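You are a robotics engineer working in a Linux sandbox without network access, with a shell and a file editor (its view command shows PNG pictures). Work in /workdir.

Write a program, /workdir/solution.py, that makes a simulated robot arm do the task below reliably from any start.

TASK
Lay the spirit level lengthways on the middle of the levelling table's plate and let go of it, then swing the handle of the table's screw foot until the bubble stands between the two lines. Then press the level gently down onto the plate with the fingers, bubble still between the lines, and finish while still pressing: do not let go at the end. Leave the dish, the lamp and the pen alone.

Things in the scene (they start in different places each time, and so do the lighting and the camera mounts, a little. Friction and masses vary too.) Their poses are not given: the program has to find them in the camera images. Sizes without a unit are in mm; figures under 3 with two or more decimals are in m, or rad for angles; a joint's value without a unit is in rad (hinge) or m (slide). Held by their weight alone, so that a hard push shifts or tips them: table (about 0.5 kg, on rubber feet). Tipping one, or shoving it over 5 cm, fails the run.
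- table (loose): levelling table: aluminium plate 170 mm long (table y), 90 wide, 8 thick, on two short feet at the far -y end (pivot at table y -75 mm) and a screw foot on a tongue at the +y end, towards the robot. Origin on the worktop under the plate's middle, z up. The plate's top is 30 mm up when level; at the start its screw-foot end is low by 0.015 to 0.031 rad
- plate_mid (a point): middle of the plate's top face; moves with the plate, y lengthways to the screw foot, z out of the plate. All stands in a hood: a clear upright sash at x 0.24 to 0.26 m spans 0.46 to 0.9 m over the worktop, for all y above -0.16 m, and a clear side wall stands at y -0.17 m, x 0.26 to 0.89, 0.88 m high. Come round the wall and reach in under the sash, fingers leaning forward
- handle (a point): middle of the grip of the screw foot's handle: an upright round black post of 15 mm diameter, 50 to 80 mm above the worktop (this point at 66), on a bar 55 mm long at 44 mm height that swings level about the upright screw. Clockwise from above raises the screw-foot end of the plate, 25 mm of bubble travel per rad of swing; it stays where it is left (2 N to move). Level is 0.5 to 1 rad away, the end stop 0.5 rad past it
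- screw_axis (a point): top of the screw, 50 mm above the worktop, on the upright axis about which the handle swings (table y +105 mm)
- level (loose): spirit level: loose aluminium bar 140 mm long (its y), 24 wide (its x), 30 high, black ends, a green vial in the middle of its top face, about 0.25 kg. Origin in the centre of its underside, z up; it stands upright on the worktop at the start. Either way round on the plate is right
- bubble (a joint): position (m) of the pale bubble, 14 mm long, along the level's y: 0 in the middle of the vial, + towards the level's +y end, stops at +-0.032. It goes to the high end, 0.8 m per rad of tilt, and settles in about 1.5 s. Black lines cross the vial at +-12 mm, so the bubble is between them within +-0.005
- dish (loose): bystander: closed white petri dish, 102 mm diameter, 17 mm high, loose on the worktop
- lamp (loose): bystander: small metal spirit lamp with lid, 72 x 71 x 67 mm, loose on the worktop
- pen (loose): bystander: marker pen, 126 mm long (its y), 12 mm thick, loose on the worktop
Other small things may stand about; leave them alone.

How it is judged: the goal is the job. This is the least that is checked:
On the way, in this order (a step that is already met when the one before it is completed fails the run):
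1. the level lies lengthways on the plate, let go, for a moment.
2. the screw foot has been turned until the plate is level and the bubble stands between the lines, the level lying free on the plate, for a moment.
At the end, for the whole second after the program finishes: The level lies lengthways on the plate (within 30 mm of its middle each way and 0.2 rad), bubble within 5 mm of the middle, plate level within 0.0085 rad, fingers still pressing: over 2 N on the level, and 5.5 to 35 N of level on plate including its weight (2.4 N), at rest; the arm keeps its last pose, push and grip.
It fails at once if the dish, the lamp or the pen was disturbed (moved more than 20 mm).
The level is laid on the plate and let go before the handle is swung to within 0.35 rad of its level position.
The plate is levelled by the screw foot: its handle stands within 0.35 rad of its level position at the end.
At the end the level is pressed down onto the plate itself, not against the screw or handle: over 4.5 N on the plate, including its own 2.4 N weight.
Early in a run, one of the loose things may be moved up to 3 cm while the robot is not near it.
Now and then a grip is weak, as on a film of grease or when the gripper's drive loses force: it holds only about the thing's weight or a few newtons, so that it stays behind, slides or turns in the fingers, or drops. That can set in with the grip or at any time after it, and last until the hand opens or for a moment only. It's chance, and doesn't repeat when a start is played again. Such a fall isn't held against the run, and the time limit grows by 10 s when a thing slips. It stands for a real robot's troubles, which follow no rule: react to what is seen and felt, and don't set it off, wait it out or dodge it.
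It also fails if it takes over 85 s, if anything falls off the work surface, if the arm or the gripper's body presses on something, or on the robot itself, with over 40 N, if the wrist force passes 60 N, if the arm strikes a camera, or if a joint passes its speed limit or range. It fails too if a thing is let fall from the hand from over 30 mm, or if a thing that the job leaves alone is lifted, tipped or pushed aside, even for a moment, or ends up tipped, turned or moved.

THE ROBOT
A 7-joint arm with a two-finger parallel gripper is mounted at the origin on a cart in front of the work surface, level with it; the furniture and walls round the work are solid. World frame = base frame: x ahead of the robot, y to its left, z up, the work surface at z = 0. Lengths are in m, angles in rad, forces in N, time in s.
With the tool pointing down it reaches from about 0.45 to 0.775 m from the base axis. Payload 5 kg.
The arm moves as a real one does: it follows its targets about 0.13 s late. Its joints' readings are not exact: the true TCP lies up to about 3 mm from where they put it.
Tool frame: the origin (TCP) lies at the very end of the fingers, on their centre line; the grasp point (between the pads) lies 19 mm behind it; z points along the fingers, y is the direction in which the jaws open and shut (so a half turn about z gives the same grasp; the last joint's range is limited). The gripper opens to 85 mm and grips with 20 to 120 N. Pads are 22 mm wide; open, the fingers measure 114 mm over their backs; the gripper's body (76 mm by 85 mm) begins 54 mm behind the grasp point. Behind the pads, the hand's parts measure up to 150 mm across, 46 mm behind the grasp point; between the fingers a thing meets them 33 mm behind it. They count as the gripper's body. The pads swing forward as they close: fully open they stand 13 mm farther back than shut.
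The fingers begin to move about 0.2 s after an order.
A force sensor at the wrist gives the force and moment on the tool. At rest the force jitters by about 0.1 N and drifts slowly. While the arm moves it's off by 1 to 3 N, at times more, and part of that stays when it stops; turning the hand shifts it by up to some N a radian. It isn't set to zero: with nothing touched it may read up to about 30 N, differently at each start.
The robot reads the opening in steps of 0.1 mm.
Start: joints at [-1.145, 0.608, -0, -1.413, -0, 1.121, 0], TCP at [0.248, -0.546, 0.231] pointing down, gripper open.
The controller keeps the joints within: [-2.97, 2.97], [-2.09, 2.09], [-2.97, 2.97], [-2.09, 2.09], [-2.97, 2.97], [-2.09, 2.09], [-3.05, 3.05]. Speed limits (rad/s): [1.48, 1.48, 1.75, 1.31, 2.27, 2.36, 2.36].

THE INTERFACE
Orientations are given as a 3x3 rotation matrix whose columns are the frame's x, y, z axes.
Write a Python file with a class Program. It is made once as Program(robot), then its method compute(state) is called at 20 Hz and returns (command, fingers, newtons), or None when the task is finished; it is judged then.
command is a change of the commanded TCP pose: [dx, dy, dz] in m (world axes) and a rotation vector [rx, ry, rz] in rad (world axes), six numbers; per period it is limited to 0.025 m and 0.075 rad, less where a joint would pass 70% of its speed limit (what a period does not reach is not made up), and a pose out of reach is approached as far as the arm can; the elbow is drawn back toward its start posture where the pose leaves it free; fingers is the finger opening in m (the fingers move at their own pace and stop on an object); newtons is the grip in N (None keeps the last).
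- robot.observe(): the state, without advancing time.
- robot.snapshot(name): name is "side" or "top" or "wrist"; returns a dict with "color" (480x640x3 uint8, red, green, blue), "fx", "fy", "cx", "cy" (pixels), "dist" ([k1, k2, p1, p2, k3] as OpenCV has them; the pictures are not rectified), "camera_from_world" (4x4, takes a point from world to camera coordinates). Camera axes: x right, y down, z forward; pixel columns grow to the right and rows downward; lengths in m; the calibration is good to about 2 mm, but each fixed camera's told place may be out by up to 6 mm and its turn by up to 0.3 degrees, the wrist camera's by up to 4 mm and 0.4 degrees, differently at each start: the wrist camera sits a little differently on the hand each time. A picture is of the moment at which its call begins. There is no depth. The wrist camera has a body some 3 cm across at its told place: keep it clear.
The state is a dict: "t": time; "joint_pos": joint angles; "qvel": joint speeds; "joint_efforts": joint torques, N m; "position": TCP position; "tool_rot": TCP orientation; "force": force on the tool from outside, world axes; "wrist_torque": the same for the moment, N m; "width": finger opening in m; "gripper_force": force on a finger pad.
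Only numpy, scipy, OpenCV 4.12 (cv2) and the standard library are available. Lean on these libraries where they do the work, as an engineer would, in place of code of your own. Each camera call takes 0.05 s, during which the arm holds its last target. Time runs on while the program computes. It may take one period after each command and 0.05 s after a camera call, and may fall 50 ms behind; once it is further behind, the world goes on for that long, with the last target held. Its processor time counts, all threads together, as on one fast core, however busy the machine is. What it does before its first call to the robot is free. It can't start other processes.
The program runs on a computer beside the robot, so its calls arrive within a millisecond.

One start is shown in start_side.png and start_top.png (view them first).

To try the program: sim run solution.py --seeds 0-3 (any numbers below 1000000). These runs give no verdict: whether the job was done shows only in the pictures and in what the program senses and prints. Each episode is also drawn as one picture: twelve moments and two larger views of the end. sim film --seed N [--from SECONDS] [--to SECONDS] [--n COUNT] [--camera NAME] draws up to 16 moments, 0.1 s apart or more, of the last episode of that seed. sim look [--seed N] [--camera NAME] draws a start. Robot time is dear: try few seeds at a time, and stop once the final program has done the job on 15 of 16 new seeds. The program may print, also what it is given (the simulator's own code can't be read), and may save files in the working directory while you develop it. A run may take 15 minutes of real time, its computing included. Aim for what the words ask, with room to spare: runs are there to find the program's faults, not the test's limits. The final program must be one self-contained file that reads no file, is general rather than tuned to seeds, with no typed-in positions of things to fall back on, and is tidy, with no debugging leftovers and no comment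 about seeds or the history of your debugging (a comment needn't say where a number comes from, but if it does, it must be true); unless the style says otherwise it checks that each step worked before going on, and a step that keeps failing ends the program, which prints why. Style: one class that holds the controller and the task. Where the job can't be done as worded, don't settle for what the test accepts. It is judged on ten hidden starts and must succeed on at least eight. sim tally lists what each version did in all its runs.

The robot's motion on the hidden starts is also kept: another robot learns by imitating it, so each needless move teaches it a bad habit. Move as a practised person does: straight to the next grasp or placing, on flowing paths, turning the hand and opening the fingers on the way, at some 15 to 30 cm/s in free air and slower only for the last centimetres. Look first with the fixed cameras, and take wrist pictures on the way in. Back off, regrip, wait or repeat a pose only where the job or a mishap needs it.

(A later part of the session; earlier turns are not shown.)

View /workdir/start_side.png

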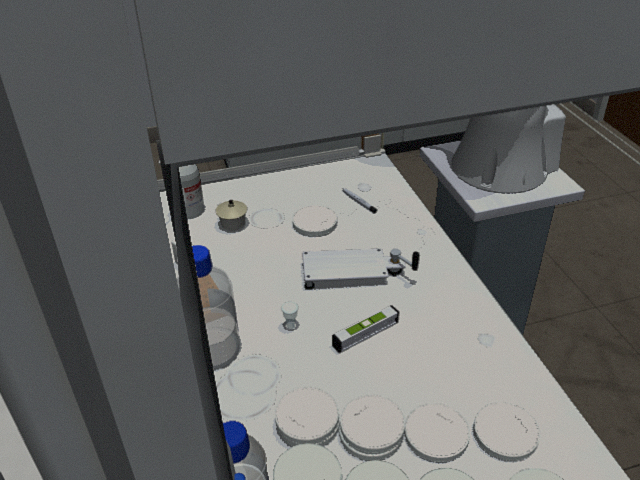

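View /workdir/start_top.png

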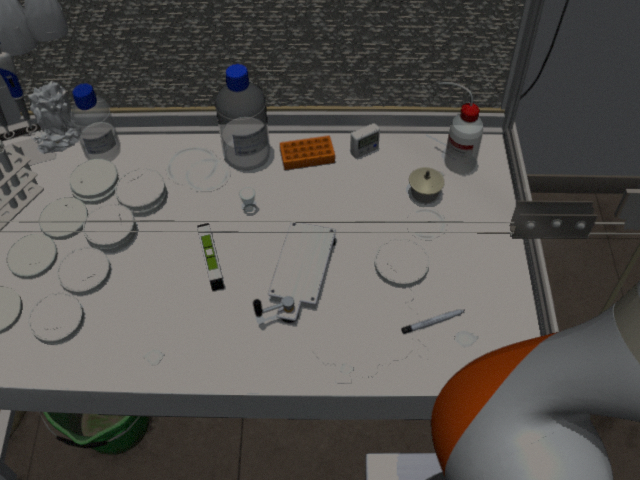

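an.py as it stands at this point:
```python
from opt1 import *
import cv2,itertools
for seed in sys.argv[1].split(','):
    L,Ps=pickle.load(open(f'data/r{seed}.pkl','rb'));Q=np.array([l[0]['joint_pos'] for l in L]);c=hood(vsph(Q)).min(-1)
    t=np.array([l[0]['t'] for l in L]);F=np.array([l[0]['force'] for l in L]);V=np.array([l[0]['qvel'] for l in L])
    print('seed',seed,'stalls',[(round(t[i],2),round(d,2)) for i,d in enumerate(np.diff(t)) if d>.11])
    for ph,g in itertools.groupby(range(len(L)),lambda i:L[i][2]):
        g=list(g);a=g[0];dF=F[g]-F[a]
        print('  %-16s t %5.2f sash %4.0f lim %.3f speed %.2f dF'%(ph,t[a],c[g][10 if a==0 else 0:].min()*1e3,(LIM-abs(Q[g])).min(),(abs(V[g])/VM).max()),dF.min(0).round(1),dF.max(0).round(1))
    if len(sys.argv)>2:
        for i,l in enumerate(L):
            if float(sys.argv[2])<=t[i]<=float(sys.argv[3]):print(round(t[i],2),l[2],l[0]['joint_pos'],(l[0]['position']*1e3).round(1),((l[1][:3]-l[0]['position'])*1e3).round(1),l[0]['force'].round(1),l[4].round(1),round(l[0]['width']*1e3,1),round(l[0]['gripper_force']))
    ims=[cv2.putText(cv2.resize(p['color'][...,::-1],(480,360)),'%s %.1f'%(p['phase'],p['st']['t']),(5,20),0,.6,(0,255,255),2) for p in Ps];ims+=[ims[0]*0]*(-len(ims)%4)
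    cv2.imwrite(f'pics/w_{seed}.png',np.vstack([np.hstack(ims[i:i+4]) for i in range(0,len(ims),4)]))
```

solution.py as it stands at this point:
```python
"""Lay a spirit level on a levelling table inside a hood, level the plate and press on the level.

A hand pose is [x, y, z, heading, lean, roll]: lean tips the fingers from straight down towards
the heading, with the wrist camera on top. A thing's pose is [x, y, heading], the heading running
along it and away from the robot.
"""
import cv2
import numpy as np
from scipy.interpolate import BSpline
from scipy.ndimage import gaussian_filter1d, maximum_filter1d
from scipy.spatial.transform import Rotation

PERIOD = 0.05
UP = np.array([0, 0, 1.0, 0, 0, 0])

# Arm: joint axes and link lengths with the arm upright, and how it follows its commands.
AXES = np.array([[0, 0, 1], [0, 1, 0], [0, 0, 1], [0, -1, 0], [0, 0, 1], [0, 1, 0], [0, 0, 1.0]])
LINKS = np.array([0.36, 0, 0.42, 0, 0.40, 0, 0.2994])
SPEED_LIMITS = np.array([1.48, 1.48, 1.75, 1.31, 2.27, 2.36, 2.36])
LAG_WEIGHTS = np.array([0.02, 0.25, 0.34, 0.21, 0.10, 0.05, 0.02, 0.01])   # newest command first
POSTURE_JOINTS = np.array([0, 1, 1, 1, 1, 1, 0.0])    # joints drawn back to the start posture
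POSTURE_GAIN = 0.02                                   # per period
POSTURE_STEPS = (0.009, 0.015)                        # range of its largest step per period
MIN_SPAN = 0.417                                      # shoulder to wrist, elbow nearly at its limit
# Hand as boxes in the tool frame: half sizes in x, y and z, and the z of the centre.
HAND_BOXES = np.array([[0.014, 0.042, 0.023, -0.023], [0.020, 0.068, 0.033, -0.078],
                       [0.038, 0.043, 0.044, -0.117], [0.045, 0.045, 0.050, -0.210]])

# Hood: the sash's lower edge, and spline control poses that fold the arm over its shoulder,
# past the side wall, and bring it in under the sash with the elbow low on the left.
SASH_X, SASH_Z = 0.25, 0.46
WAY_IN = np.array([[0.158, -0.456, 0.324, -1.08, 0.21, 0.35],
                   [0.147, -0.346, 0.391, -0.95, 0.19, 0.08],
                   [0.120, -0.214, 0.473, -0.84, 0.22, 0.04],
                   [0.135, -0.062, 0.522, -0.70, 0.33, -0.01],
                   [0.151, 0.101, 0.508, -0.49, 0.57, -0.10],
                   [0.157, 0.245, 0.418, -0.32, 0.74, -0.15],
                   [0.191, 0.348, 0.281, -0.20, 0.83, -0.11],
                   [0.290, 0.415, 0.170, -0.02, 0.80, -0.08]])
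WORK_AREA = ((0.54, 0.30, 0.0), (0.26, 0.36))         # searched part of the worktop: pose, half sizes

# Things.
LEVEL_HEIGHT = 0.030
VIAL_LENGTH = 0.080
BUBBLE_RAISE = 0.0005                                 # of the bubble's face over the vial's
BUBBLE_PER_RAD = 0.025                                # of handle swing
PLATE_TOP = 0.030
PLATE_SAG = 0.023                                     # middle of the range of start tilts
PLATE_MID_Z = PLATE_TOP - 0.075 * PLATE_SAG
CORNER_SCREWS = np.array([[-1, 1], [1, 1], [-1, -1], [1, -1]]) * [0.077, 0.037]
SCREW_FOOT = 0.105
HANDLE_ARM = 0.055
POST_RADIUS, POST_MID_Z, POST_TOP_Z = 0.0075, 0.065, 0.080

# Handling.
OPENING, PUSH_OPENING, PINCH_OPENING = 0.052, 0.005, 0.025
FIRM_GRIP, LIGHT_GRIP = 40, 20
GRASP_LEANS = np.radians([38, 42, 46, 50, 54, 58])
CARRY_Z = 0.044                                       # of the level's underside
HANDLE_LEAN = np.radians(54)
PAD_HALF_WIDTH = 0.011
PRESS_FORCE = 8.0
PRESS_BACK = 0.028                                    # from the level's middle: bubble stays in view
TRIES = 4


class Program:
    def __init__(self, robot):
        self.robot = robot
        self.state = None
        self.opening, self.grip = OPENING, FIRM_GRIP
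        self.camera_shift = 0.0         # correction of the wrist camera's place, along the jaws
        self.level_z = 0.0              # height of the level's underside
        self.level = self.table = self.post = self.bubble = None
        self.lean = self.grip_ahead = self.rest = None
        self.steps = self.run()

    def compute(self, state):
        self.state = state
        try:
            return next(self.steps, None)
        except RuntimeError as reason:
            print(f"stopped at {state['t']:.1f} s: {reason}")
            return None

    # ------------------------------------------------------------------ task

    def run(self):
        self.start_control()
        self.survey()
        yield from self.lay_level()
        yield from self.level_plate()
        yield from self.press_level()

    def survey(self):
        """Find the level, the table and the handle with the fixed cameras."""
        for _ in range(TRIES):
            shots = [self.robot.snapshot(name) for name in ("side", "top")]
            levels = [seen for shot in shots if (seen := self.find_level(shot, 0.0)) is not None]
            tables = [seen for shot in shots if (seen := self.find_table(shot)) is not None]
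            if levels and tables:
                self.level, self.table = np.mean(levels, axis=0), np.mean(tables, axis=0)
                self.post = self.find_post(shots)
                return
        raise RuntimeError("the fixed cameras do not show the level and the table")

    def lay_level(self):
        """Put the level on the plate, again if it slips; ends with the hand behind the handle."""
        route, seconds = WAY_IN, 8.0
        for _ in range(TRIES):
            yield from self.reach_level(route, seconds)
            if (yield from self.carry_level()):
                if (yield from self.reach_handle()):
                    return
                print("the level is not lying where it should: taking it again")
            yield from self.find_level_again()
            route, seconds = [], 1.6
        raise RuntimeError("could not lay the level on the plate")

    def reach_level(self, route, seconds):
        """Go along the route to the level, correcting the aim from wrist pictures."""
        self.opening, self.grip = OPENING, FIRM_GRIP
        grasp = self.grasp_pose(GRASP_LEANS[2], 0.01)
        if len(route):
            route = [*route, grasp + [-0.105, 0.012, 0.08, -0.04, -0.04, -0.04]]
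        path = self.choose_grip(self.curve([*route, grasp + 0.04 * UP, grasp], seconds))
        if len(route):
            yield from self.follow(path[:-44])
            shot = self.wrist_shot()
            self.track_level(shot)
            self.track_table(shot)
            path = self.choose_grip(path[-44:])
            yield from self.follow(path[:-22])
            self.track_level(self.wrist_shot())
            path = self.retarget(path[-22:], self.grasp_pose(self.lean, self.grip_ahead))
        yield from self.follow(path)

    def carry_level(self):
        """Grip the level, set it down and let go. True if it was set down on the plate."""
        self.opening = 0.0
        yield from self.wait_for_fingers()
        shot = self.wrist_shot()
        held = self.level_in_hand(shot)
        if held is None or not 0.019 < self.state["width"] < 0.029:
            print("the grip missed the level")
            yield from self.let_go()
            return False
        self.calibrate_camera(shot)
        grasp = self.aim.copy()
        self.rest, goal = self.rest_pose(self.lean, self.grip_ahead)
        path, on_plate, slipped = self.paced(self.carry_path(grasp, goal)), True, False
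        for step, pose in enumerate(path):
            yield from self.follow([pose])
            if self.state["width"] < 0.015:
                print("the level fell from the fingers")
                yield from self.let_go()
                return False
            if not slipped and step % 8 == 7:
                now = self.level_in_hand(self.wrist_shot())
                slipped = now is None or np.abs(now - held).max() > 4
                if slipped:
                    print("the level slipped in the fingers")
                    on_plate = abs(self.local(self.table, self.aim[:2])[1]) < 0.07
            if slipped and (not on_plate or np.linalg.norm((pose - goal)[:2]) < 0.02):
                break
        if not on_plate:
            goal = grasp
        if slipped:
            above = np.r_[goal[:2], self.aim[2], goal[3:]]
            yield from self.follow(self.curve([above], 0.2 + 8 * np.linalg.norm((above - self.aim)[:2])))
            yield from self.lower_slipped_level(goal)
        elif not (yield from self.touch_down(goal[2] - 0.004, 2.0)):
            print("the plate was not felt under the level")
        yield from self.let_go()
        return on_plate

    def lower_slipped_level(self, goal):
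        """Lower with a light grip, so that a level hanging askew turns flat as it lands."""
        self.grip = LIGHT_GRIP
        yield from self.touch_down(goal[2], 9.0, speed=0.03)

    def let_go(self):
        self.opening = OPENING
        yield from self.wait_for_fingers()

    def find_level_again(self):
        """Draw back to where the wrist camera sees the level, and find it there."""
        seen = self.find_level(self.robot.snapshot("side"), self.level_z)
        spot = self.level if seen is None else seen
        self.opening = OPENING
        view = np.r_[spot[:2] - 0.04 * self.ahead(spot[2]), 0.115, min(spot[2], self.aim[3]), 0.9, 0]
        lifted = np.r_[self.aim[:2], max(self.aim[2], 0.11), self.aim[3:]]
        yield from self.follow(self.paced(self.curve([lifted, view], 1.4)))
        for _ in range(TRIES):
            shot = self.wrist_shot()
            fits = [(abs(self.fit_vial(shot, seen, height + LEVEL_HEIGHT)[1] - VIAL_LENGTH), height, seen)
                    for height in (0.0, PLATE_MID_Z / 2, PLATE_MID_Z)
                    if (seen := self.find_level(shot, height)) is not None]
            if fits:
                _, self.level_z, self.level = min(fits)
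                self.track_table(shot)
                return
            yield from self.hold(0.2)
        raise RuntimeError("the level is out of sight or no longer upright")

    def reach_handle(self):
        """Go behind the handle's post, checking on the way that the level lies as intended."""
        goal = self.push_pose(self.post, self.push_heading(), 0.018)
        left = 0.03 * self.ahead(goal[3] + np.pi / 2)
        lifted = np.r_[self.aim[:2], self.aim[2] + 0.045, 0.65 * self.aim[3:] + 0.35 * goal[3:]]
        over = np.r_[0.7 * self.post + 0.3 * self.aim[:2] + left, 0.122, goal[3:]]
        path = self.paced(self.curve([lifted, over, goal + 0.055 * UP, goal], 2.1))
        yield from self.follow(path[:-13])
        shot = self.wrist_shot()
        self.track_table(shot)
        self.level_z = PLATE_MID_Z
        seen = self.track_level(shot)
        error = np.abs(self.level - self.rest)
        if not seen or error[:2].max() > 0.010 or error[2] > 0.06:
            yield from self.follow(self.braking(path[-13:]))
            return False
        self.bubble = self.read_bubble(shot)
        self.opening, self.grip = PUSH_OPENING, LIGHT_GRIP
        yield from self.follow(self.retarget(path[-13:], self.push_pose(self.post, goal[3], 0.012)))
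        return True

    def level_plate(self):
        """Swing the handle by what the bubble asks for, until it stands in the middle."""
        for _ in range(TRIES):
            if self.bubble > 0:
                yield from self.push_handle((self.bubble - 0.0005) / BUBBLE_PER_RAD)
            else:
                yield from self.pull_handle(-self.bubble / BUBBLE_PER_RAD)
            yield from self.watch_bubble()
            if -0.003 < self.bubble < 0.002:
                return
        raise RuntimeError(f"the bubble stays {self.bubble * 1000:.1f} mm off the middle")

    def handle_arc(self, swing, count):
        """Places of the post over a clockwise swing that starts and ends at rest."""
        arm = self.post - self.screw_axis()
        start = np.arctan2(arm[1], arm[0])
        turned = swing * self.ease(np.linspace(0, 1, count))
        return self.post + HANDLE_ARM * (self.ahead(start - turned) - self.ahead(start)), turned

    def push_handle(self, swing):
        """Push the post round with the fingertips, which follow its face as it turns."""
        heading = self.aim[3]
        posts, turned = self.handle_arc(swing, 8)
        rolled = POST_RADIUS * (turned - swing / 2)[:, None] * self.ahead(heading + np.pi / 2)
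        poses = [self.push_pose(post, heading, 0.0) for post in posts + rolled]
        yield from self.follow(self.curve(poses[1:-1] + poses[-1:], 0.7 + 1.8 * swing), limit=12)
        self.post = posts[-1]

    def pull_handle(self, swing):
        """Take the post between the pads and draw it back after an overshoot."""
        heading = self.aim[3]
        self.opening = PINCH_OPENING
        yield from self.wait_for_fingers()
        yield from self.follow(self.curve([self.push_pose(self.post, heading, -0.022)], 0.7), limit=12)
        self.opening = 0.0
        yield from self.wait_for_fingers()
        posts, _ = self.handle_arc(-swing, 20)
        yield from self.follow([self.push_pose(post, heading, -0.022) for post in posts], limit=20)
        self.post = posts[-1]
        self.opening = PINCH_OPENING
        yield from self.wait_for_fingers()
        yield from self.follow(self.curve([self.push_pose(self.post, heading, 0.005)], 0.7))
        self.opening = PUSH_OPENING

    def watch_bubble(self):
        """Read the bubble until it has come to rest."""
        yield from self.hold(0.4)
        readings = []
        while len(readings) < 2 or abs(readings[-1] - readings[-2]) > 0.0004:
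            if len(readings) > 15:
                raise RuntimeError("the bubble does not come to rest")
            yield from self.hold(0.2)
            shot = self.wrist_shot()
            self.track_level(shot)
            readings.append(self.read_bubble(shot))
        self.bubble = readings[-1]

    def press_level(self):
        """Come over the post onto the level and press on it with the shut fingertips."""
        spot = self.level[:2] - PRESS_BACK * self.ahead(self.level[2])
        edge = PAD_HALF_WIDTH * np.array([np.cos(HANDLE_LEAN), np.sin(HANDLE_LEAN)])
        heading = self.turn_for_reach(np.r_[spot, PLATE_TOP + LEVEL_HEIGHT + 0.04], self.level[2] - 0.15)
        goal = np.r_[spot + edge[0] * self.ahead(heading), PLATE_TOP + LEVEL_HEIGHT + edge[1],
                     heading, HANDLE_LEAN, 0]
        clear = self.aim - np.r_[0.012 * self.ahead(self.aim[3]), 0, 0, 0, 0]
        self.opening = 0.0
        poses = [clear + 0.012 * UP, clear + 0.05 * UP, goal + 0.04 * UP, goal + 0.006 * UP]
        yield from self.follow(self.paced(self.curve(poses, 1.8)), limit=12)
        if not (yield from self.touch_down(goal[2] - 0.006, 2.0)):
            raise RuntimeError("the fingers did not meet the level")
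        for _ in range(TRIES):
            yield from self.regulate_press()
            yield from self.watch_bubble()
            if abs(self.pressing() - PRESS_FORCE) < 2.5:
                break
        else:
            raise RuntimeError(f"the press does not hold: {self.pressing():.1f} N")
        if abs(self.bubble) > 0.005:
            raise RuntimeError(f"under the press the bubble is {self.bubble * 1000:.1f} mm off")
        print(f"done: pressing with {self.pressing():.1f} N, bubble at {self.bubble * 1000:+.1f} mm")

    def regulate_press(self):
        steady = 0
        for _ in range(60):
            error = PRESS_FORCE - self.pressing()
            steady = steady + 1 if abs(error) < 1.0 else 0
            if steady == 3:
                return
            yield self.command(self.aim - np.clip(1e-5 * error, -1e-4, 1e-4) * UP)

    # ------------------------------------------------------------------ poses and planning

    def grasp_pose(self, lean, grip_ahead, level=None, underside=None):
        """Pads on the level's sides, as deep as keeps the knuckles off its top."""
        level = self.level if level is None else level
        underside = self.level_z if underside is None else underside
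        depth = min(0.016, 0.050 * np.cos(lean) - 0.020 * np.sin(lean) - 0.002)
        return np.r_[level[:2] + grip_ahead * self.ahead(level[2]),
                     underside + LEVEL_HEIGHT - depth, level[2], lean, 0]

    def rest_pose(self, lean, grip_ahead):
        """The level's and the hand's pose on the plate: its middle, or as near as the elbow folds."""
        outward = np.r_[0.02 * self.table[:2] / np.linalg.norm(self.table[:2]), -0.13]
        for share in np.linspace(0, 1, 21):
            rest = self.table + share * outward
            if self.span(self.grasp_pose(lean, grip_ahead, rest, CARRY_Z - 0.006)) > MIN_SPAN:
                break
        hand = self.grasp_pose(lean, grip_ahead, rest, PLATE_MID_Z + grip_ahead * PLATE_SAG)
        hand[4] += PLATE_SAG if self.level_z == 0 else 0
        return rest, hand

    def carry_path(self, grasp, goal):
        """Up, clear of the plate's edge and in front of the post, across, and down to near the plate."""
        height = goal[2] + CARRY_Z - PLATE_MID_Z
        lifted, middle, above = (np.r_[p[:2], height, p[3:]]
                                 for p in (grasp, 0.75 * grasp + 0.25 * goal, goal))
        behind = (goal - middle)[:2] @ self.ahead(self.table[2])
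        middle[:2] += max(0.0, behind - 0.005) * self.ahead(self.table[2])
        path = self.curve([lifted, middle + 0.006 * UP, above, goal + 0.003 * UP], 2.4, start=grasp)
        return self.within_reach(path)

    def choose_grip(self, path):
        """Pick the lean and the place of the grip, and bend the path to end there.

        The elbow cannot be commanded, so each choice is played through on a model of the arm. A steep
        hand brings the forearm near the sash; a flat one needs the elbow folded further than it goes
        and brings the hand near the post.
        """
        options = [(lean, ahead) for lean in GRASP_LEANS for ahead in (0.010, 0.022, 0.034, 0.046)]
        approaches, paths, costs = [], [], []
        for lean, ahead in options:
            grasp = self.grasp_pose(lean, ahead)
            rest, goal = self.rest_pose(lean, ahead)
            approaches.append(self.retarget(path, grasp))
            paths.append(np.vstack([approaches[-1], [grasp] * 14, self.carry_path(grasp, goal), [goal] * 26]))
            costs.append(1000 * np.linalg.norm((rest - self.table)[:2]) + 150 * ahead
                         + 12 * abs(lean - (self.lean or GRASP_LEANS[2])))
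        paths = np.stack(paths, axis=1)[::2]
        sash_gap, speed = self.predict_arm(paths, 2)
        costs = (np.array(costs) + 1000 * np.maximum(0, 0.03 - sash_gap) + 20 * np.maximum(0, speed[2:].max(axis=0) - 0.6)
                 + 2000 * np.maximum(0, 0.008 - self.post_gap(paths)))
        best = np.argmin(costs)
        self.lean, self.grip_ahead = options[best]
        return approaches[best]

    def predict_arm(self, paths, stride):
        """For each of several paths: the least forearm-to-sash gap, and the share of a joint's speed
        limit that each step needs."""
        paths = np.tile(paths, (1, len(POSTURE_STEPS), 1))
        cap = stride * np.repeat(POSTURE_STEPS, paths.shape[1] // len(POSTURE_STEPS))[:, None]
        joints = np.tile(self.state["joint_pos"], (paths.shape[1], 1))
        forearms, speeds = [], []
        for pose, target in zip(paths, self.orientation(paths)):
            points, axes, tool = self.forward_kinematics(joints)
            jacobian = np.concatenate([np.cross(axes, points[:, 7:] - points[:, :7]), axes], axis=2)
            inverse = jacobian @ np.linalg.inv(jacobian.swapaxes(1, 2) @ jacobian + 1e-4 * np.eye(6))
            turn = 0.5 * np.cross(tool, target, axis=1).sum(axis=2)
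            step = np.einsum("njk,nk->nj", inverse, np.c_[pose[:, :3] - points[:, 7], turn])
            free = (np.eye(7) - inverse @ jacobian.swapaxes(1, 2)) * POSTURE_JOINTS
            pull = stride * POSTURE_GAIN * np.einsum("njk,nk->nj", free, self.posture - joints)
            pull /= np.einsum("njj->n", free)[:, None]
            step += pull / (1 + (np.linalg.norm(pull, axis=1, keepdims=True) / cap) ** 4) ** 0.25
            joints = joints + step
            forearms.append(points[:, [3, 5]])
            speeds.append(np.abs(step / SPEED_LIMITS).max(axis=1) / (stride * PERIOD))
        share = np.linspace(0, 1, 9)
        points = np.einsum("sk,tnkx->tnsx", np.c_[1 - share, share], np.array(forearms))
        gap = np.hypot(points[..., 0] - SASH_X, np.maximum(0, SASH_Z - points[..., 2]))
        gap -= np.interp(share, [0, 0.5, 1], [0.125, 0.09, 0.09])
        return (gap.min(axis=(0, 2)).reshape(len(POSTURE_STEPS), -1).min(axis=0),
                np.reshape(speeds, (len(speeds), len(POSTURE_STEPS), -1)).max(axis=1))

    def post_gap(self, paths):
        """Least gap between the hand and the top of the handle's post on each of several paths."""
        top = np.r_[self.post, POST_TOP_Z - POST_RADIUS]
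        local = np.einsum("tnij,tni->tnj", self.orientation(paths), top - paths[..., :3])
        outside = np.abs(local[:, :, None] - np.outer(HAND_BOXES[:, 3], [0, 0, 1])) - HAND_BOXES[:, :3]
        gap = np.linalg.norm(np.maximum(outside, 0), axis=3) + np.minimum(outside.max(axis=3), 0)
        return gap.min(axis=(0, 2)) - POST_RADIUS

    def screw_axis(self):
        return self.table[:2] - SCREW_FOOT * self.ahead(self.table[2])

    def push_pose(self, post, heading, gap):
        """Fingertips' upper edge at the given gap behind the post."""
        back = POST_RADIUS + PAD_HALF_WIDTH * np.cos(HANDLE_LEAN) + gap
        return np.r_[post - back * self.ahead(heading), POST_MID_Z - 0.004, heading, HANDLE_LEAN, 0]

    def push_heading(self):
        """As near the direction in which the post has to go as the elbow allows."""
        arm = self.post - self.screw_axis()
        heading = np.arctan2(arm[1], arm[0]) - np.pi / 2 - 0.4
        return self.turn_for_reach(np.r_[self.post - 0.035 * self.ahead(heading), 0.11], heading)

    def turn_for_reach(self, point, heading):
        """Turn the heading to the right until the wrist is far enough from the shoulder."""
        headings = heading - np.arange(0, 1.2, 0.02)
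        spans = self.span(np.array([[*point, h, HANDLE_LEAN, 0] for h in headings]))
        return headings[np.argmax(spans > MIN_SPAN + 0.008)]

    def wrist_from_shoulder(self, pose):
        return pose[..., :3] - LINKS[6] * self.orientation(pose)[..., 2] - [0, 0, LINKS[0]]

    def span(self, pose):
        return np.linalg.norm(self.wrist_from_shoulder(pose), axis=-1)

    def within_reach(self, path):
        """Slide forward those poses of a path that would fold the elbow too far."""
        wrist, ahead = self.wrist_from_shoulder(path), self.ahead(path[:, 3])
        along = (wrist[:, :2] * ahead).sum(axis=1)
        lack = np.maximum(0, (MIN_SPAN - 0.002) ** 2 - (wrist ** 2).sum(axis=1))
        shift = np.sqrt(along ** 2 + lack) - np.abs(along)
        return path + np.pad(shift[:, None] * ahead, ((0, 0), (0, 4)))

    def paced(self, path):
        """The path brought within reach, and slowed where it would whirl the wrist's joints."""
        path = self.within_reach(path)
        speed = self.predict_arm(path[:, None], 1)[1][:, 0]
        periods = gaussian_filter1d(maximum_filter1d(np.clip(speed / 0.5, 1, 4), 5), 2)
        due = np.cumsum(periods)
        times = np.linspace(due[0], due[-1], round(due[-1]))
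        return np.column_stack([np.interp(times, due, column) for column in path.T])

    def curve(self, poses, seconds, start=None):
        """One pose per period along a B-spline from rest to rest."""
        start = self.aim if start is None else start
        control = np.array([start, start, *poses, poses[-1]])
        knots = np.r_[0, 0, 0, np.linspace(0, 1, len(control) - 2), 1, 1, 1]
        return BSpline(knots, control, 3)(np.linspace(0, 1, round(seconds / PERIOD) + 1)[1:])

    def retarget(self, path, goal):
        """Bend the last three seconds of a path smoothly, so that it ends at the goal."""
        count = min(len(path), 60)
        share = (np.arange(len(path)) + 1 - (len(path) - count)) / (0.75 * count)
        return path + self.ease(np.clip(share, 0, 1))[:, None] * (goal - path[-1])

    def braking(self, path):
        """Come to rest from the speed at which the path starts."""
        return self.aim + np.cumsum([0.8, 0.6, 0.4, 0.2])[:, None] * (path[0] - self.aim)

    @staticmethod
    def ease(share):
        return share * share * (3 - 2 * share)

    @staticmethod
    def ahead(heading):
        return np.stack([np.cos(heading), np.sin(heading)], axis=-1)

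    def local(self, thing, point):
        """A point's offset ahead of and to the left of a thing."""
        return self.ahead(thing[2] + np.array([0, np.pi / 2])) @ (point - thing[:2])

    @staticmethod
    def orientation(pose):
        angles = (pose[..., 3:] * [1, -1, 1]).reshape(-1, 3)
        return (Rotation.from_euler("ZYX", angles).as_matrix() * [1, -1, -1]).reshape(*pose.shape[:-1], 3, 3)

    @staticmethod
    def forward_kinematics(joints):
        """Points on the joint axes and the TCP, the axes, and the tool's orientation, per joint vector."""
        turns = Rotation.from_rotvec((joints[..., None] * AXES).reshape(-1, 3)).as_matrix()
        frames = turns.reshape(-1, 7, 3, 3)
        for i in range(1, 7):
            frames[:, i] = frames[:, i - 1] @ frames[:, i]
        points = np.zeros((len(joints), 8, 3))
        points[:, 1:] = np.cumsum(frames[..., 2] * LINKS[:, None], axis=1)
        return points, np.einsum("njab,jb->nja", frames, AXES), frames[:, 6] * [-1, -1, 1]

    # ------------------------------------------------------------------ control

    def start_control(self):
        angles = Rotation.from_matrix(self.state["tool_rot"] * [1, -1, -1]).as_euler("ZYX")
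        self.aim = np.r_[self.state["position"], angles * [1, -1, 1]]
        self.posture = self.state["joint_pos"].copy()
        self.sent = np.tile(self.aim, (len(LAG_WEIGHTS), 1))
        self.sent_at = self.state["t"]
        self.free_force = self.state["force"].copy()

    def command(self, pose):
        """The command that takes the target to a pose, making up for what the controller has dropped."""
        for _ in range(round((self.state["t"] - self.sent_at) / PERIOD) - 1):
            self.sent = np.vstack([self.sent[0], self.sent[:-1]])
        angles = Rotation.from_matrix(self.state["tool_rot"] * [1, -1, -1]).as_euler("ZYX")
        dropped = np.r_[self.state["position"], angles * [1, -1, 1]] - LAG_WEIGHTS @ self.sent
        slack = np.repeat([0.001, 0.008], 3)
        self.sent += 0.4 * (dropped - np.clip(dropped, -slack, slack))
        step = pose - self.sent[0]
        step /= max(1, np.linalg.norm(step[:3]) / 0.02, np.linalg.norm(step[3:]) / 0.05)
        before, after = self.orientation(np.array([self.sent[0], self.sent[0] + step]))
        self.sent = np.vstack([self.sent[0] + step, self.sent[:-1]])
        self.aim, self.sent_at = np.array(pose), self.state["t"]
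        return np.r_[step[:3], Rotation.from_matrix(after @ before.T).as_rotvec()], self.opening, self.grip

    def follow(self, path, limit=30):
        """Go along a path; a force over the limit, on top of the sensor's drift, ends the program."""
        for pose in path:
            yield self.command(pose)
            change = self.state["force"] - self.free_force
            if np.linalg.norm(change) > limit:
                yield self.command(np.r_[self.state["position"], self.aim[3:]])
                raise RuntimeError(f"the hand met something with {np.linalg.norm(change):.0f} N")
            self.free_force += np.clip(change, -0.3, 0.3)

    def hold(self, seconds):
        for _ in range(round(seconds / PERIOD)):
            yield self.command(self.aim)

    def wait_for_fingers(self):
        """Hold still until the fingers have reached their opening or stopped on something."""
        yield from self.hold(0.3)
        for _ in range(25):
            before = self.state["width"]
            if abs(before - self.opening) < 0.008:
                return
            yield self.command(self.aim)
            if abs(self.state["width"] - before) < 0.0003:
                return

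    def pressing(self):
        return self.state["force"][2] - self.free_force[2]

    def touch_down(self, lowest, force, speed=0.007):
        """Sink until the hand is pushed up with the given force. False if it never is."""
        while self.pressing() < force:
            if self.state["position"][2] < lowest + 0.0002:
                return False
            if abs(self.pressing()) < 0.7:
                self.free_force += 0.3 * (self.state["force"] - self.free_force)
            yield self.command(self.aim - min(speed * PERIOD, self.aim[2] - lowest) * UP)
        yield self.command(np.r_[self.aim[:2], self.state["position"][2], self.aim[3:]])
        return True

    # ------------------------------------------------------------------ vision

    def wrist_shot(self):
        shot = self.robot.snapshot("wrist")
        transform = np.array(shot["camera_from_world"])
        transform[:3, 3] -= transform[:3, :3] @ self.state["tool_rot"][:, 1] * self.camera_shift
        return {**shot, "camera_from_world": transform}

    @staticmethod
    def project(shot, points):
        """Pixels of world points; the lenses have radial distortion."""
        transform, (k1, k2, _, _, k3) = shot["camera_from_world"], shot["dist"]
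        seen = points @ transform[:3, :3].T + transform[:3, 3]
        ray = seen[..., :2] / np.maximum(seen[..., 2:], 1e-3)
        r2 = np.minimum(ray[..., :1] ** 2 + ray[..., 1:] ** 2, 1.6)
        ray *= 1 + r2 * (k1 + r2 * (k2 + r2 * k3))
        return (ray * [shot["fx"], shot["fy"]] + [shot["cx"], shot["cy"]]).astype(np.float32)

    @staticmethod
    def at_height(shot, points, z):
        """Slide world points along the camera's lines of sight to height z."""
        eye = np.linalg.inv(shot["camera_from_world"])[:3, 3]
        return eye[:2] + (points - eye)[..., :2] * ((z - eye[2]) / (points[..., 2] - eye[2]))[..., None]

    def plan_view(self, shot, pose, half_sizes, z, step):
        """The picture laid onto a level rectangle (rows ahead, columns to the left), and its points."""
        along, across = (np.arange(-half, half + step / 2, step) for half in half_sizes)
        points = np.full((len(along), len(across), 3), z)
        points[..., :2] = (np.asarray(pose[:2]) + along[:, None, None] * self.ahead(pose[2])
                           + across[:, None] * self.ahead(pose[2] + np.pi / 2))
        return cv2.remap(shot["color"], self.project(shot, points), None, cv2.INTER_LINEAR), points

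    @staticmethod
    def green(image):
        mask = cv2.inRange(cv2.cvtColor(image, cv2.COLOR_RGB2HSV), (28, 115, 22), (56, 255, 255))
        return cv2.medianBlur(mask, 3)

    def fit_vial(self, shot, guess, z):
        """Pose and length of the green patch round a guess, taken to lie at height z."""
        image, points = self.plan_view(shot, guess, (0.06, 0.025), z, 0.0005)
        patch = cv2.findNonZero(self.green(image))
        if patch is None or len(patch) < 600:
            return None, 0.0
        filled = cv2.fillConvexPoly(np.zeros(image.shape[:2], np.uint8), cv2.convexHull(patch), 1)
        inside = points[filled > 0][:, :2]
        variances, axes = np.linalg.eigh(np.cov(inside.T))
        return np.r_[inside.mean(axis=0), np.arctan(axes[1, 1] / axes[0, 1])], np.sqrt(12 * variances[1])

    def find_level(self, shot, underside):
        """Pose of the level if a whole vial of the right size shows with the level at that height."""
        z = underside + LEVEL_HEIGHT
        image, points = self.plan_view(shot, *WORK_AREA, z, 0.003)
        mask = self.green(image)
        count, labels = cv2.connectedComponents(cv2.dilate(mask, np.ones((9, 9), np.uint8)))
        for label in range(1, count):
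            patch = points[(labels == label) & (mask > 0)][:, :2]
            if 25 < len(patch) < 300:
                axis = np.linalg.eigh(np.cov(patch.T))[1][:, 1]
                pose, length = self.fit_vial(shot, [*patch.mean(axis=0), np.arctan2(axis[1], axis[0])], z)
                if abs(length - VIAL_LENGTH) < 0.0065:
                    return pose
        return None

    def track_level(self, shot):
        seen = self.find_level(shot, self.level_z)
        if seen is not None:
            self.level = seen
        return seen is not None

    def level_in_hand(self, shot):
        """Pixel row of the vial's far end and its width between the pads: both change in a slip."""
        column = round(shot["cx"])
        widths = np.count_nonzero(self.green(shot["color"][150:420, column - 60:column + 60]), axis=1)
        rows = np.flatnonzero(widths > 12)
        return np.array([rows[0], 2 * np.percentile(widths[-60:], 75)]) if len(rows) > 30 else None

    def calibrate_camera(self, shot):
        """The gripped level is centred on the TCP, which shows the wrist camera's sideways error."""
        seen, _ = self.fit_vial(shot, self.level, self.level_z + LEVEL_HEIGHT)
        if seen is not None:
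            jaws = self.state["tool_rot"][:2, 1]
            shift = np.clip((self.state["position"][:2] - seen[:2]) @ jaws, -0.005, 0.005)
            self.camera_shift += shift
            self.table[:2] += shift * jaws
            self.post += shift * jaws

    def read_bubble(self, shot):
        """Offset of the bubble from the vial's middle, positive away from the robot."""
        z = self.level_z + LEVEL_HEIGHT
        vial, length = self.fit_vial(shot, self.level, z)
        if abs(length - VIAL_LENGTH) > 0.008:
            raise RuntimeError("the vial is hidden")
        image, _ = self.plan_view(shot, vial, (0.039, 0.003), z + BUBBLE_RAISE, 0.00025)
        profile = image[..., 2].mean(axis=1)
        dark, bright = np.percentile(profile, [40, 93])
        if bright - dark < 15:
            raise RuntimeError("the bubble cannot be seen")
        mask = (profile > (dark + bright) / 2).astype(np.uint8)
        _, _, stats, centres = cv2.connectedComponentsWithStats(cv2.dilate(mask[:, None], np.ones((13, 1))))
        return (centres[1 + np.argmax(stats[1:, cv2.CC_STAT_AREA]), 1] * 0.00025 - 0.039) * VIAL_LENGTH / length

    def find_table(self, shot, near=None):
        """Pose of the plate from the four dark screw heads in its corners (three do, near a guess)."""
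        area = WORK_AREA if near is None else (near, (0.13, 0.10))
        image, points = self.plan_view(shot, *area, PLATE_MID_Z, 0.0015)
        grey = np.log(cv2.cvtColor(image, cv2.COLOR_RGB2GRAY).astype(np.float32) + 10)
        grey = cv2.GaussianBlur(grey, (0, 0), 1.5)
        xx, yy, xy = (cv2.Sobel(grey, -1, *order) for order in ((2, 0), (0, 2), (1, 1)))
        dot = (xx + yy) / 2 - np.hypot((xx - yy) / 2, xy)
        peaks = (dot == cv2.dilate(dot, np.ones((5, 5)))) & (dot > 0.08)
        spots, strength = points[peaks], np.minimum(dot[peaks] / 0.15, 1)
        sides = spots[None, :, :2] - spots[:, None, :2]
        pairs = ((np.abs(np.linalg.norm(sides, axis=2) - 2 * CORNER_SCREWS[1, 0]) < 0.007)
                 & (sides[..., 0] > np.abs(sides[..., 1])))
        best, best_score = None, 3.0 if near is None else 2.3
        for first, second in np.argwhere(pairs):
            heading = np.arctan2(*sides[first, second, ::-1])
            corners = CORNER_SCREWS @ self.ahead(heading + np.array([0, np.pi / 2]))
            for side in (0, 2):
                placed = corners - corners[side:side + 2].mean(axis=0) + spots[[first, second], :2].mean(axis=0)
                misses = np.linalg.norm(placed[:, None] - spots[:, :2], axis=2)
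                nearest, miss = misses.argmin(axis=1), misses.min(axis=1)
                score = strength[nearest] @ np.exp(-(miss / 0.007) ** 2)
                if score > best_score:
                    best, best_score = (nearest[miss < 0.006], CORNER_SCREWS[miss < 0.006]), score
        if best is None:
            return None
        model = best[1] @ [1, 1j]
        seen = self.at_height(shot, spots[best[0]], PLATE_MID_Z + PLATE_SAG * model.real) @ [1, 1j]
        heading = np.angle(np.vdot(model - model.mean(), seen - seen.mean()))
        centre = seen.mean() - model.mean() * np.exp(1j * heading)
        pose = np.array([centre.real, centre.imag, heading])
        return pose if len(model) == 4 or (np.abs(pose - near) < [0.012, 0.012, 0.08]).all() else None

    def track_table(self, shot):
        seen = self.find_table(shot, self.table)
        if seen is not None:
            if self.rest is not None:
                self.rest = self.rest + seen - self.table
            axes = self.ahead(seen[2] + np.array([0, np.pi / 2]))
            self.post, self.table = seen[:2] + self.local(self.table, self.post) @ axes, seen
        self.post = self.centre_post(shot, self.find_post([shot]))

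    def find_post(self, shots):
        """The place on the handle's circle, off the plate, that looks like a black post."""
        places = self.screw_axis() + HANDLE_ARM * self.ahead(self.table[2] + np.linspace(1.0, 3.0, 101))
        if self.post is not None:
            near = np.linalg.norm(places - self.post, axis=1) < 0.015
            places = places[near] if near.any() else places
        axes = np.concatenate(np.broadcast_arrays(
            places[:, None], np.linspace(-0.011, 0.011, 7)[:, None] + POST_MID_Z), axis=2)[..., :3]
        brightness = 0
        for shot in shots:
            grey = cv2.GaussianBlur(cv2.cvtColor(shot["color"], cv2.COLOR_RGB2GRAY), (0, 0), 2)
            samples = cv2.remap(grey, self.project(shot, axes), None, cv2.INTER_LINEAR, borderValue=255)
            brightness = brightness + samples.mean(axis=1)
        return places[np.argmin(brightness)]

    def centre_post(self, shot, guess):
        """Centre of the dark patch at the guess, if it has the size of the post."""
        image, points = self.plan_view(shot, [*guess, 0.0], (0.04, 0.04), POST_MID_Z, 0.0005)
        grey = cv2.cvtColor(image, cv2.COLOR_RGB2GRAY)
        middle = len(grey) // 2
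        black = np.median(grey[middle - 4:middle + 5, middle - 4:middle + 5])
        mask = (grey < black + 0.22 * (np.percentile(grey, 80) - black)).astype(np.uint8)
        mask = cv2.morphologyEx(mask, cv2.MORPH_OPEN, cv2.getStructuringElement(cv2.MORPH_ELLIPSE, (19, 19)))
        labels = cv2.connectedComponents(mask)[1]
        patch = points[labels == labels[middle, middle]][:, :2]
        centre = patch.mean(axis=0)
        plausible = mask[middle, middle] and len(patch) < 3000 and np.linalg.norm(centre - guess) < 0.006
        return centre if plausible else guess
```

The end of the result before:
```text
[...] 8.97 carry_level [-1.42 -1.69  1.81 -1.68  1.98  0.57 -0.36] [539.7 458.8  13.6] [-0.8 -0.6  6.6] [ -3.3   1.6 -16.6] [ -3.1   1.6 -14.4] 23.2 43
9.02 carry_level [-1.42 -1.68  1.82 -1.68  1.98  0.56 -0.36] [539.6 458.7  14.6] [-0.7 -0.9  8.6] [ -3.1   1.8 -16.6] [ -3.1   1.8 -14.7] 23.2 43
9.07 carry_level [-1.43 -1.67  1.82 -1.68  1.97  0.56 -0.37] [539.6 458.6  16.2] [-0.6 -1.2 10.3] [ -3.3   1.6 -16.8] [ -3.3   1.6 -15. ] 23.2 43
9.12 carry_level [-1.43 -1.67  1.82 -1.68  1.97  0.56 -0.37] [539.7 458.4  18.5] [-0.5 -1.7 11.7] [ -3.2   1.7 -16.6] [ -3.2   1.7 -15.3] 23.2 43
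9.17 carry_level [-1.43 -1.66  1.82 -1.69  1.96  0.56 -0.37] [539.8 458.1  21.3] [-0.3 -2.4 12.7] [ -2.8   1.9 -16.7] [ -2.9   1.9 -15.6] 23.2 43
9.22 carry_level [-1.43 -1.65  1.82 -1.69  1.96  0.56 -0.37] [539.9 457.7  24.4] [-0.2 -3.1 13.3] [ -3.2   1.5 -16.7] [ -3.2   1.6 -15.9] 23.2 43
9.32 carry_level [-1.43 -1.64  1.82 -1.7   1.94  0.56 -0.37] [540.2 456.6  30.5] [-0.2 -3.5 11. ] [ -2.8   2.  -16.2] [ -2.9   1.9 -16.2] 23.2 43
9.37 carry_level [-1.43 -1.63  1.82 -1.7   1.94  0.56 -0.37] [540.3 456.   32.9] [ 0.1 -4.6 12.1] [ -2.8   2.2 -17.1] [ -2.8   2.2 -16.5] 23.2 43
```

```bash
cd /workdir; python3 - <<'E'
s=open('solution.py').read()
def rep(a,b):
    global s
    assert s.count(a)==1,a
    s=s.replace(a,b)
def between(a,b,new):
    global s
    i=s.index(a);j=s.index(b,i);s=s[:i]+new+s[j:]
rep("0.052, 0.005, 0.025","0.052, 0.010, 0.025")
between("    def handle_arc(","    def pull_handle(",'''    def swing_handle(self, swing, gap):
        """Take the post round the screw, clockwise, giving way to any force along the handle's bar.

        The fingertips close in to the given gap from the post as the swing begins.
        """
        heading, arm = self.aim[3], self.post - self.screw_axis()
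        start = np.arctan2(arm[1], arm[0])
        axis = self.post - HANDLE_ARM * self.ahead(start)
        approach = self.aim - self.push_pose(self.post, heading, gap)
        lead = 0.35 if np.linalg.norm(approach[:3]) > 0.005 else 0.0
        seconds = 0.5 + 1.7 * abs(swing)
        for t in np.arange(PERIOD, lead + seconds + PERIOD, PERIOD):
            outward = self.ahead(start - swing * self.ease(np.clip((t - lead) / seconds, 0, 1)))
            force = (self.state["force"] - self.free_force)[:2]
            if np.linalg.norm(force) > 15:
                raise RuntimeError("the handle does not give")
            axis = axis + GIVE * np.clip(force @ outward, -3, 3) * outward
            self.post = axis + HANDLE_ARM * outward
            yield self.command(self.push_pose(self.post, heading, gap)
                               + (1 - self.ease(min(t / 0.6, 1))) * approach)

    def push_handle(self, swing):
        """Push the post in the notch between the slightly parted fingertips."""
        yield from self.swing_handle(swing, np.sqrt(POST_RADIUS ** 2 - PUSH_OPENING ** 2 / 4) - POST_RADIUS)

''')
rep('''        posts, _ = self.handle_arc(-swing, 20)
        yield from self.follow([self.push_pose(post, heading, -0.022) for post in posts], limit=20)
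        self.post = posts[-1]
''','''        yield from self.swing_handle(-swing, -0.022)
''')
rep("PRESS_FORCE = 8.0","GIVE = 1e-4                                           # m per period and newton along the handle's bar\nPRESS_FORCE = 8.0")
rep("POST_MID_Z - 0.004, heading","POST_MID_Z - 0.007, heading")
rep("slack = np.repeat([0.001, 0.008], 3)","slack = np.repeat([0.0007, 0.004], 3) + 0.1 * np.abs(self.sent[0] - self.sent[4])")
between("    def level_in_hand(","    def calibrate_camera(",'''    def level_in_hand(self, shot):
        """Pixel rows of the vial's far end and of the black end cap beyond it: they shift in a slip."""
        column = round(shot["cx"])
        mask = self.green(shot["color"][:420, column - 60:column + 60])
        rows = np.flatnonzero(np.count_nonzero(mask, axis=1) > 20)
        if len(rows) < 30 or rows[0] < 120:
            return None
        column += round(np.flatnonzero(mask[rows[0]]).mean()) - 60
        beyond = shot["color"][rows[0] - 5:rows[0] - 95:-1, column - 10:column + 10].mean(axis=(1, 2))
        cap = np.argmax(beyond < beyond.min() + 0.2 * (np.median(beyond) - beyond.min()))
        return np.array([rows[0], rows[0] - cap])

''')
rep("np.abs(now - held).max() > 4","np.abs(now - held).max() > 3")
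between("    def read_bubble(","    def find_table(",'''    def read_bubble(self, shot):
        """Offset of the bubble from the vial's middle, positive away from the robot."""
        step = 0.00025
        image, _ = self.plan_view(shot, self.level, (0.055, 0.016), self.level_z + LEVEL_HEIGHT, step)
        mask = self.green(image)
        rows = np.flatnonzero(np.count_nonzero(mask, axis=1) > 0.003 / step)
        if len(rows) * step < 0.03:
            raise RuntimeError("the vial is hidden")
        near, far = rows[0], rows[-1]
        middle = round(np.nonzero(mask[far - 40:far])[1].mean())
        blue = image[near:far - 3, middle - 10:middle + 11, 2].mean(axis=1)
        dark, bright = np.percentile(blue, [30, 93])
        if bright - dark < 15:
            raise RuntimeError("the bubble cannot be seen")
        pale = binary_closing(np.pad(blue > (dark + bright) / 2, 20), np.ones(13))[20:-20]
        bubble = max((run for run, in find_objects(label(pale)[0])), key=lambda run: run.stop - run.start)
        eye = np.linalg.inv(shot["camera_from_world"])[:3, 3]
        parallax = BUBBLE_RAISE * -self.local(self.level, eye[:2])[0] / (eye[2] - self.level_z - LEVEL_HEIGHT)
        if (far - near) * step > VIAL_LENGTH - 0.008:
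            return ((bubble.start + bubble.stop - 1) / 2 / (far - near) - 0.5) * VIAL_LENGTH - parallax
        # The fingers hide the near end: measure from the far one.
        return (VIAL_LENGTH - BUBBLE_LENGTH) / 2 - (far - near - bubble.stop + 1) * step - parallax

''')
rep("BUBBLE_RAISE = 0.0005","BUBBLE_LENGTH = 0.014\nBUBBLE_RAISE = 0.0005")
rep("import gaussian_filter1d, maximum_filter1d","import binary_closing, find_objects, gaussian_filter1d, label, maximum_filter1d")
rep('''        for label in range(1, count):
            patch = points[(labels == label) & (mask > 0)][:, :2]''','''        for index in range(1, count):
            patch = points[(labels == index) & (mask > 0)][:, :2]''')
rep("def touch_down(self, lowest, force, speed=0.007):","def touch_down(self, lowest, force, speed=0.007, keep=0.0):")
rep('''"""Sink until the hand is pushed up with the given force. False if it never is."""''','''"""Sink until the hand is pushed up with the given force, then aim only the depth to keep below
        that point. False if nothing is met."""''')
rep('''self.state["position"][2], self.aim[3:]])
        return True''','''self.state["position"][2] - keep, self.aim[3:]])
        return True''')
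rep("self.touch_down(goal[2] - 0.006, 2.0)","self.touch_down(goal[2] - 0.007, 2.0, keep=0.0002)")
open('solution.py','w').write(s)
E
cat > tp2.py <<'E'
import pickle,numpy as np,sys,solution as S,cv2
for seed in sys.argv[1].split(','):
    L,Ps=pickle.load(open(f'data/r{seed}.pkl','rb'));p=S.Program(None);o=[]
    for s in Ps:
        p.level=s['level'];p.level_z=s['z']
        if s['phase']=='carry_level':o.append(p.level_in_hand(s))
        else:
            if s['phase']=='reach_handle':p.level_z=S.PLATE_MID_Z
            p.track_level(s)
            try:o.append(round(p.read_bubble(s)*1e3,2))
            except RuntimeError as e:o.append(e)
    print(seed,*o,'contact z',[round(l[0]['position'][2]*1e3,1) for l in L if l[2]=='regulate_press'][:1])
E
python3 tp2.py 0,1,2,3
```

```text
0 0.03 -0.01 [235 194] [235 194] [235 194] [235 194] [235 194] [235 194] [235 194] 22.44 5.52 5.15 2.13 1.88 1.87 1.46 1.46 contact z [np.float64(66.3)]
1 0.12 0.13 [236 196] [236 196] [236 196] [236 196] [236 196] [236 196] [236 196] 16.42 3.38 3.13 3.13 1.42 1.17 1.17 0.46 0.46 contact z [np.float64(66.5)]
2 0.07 0.0 [237 197] [237 197] [237 197] [237 197] [237 197] [237 197] [237 197] 19.76 3.1 2.74 1.27 1.03 0.91 0.71 0.71 contact z [np.float64(66.5)]
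3 -0.11 -0.01 [293 241] [294 241] [294 241] [294 241] [294 241] 13.34 2.68 2.19 0.87 0.75 -0.78 -0.78 contact z [np.float64(66.6)]
```

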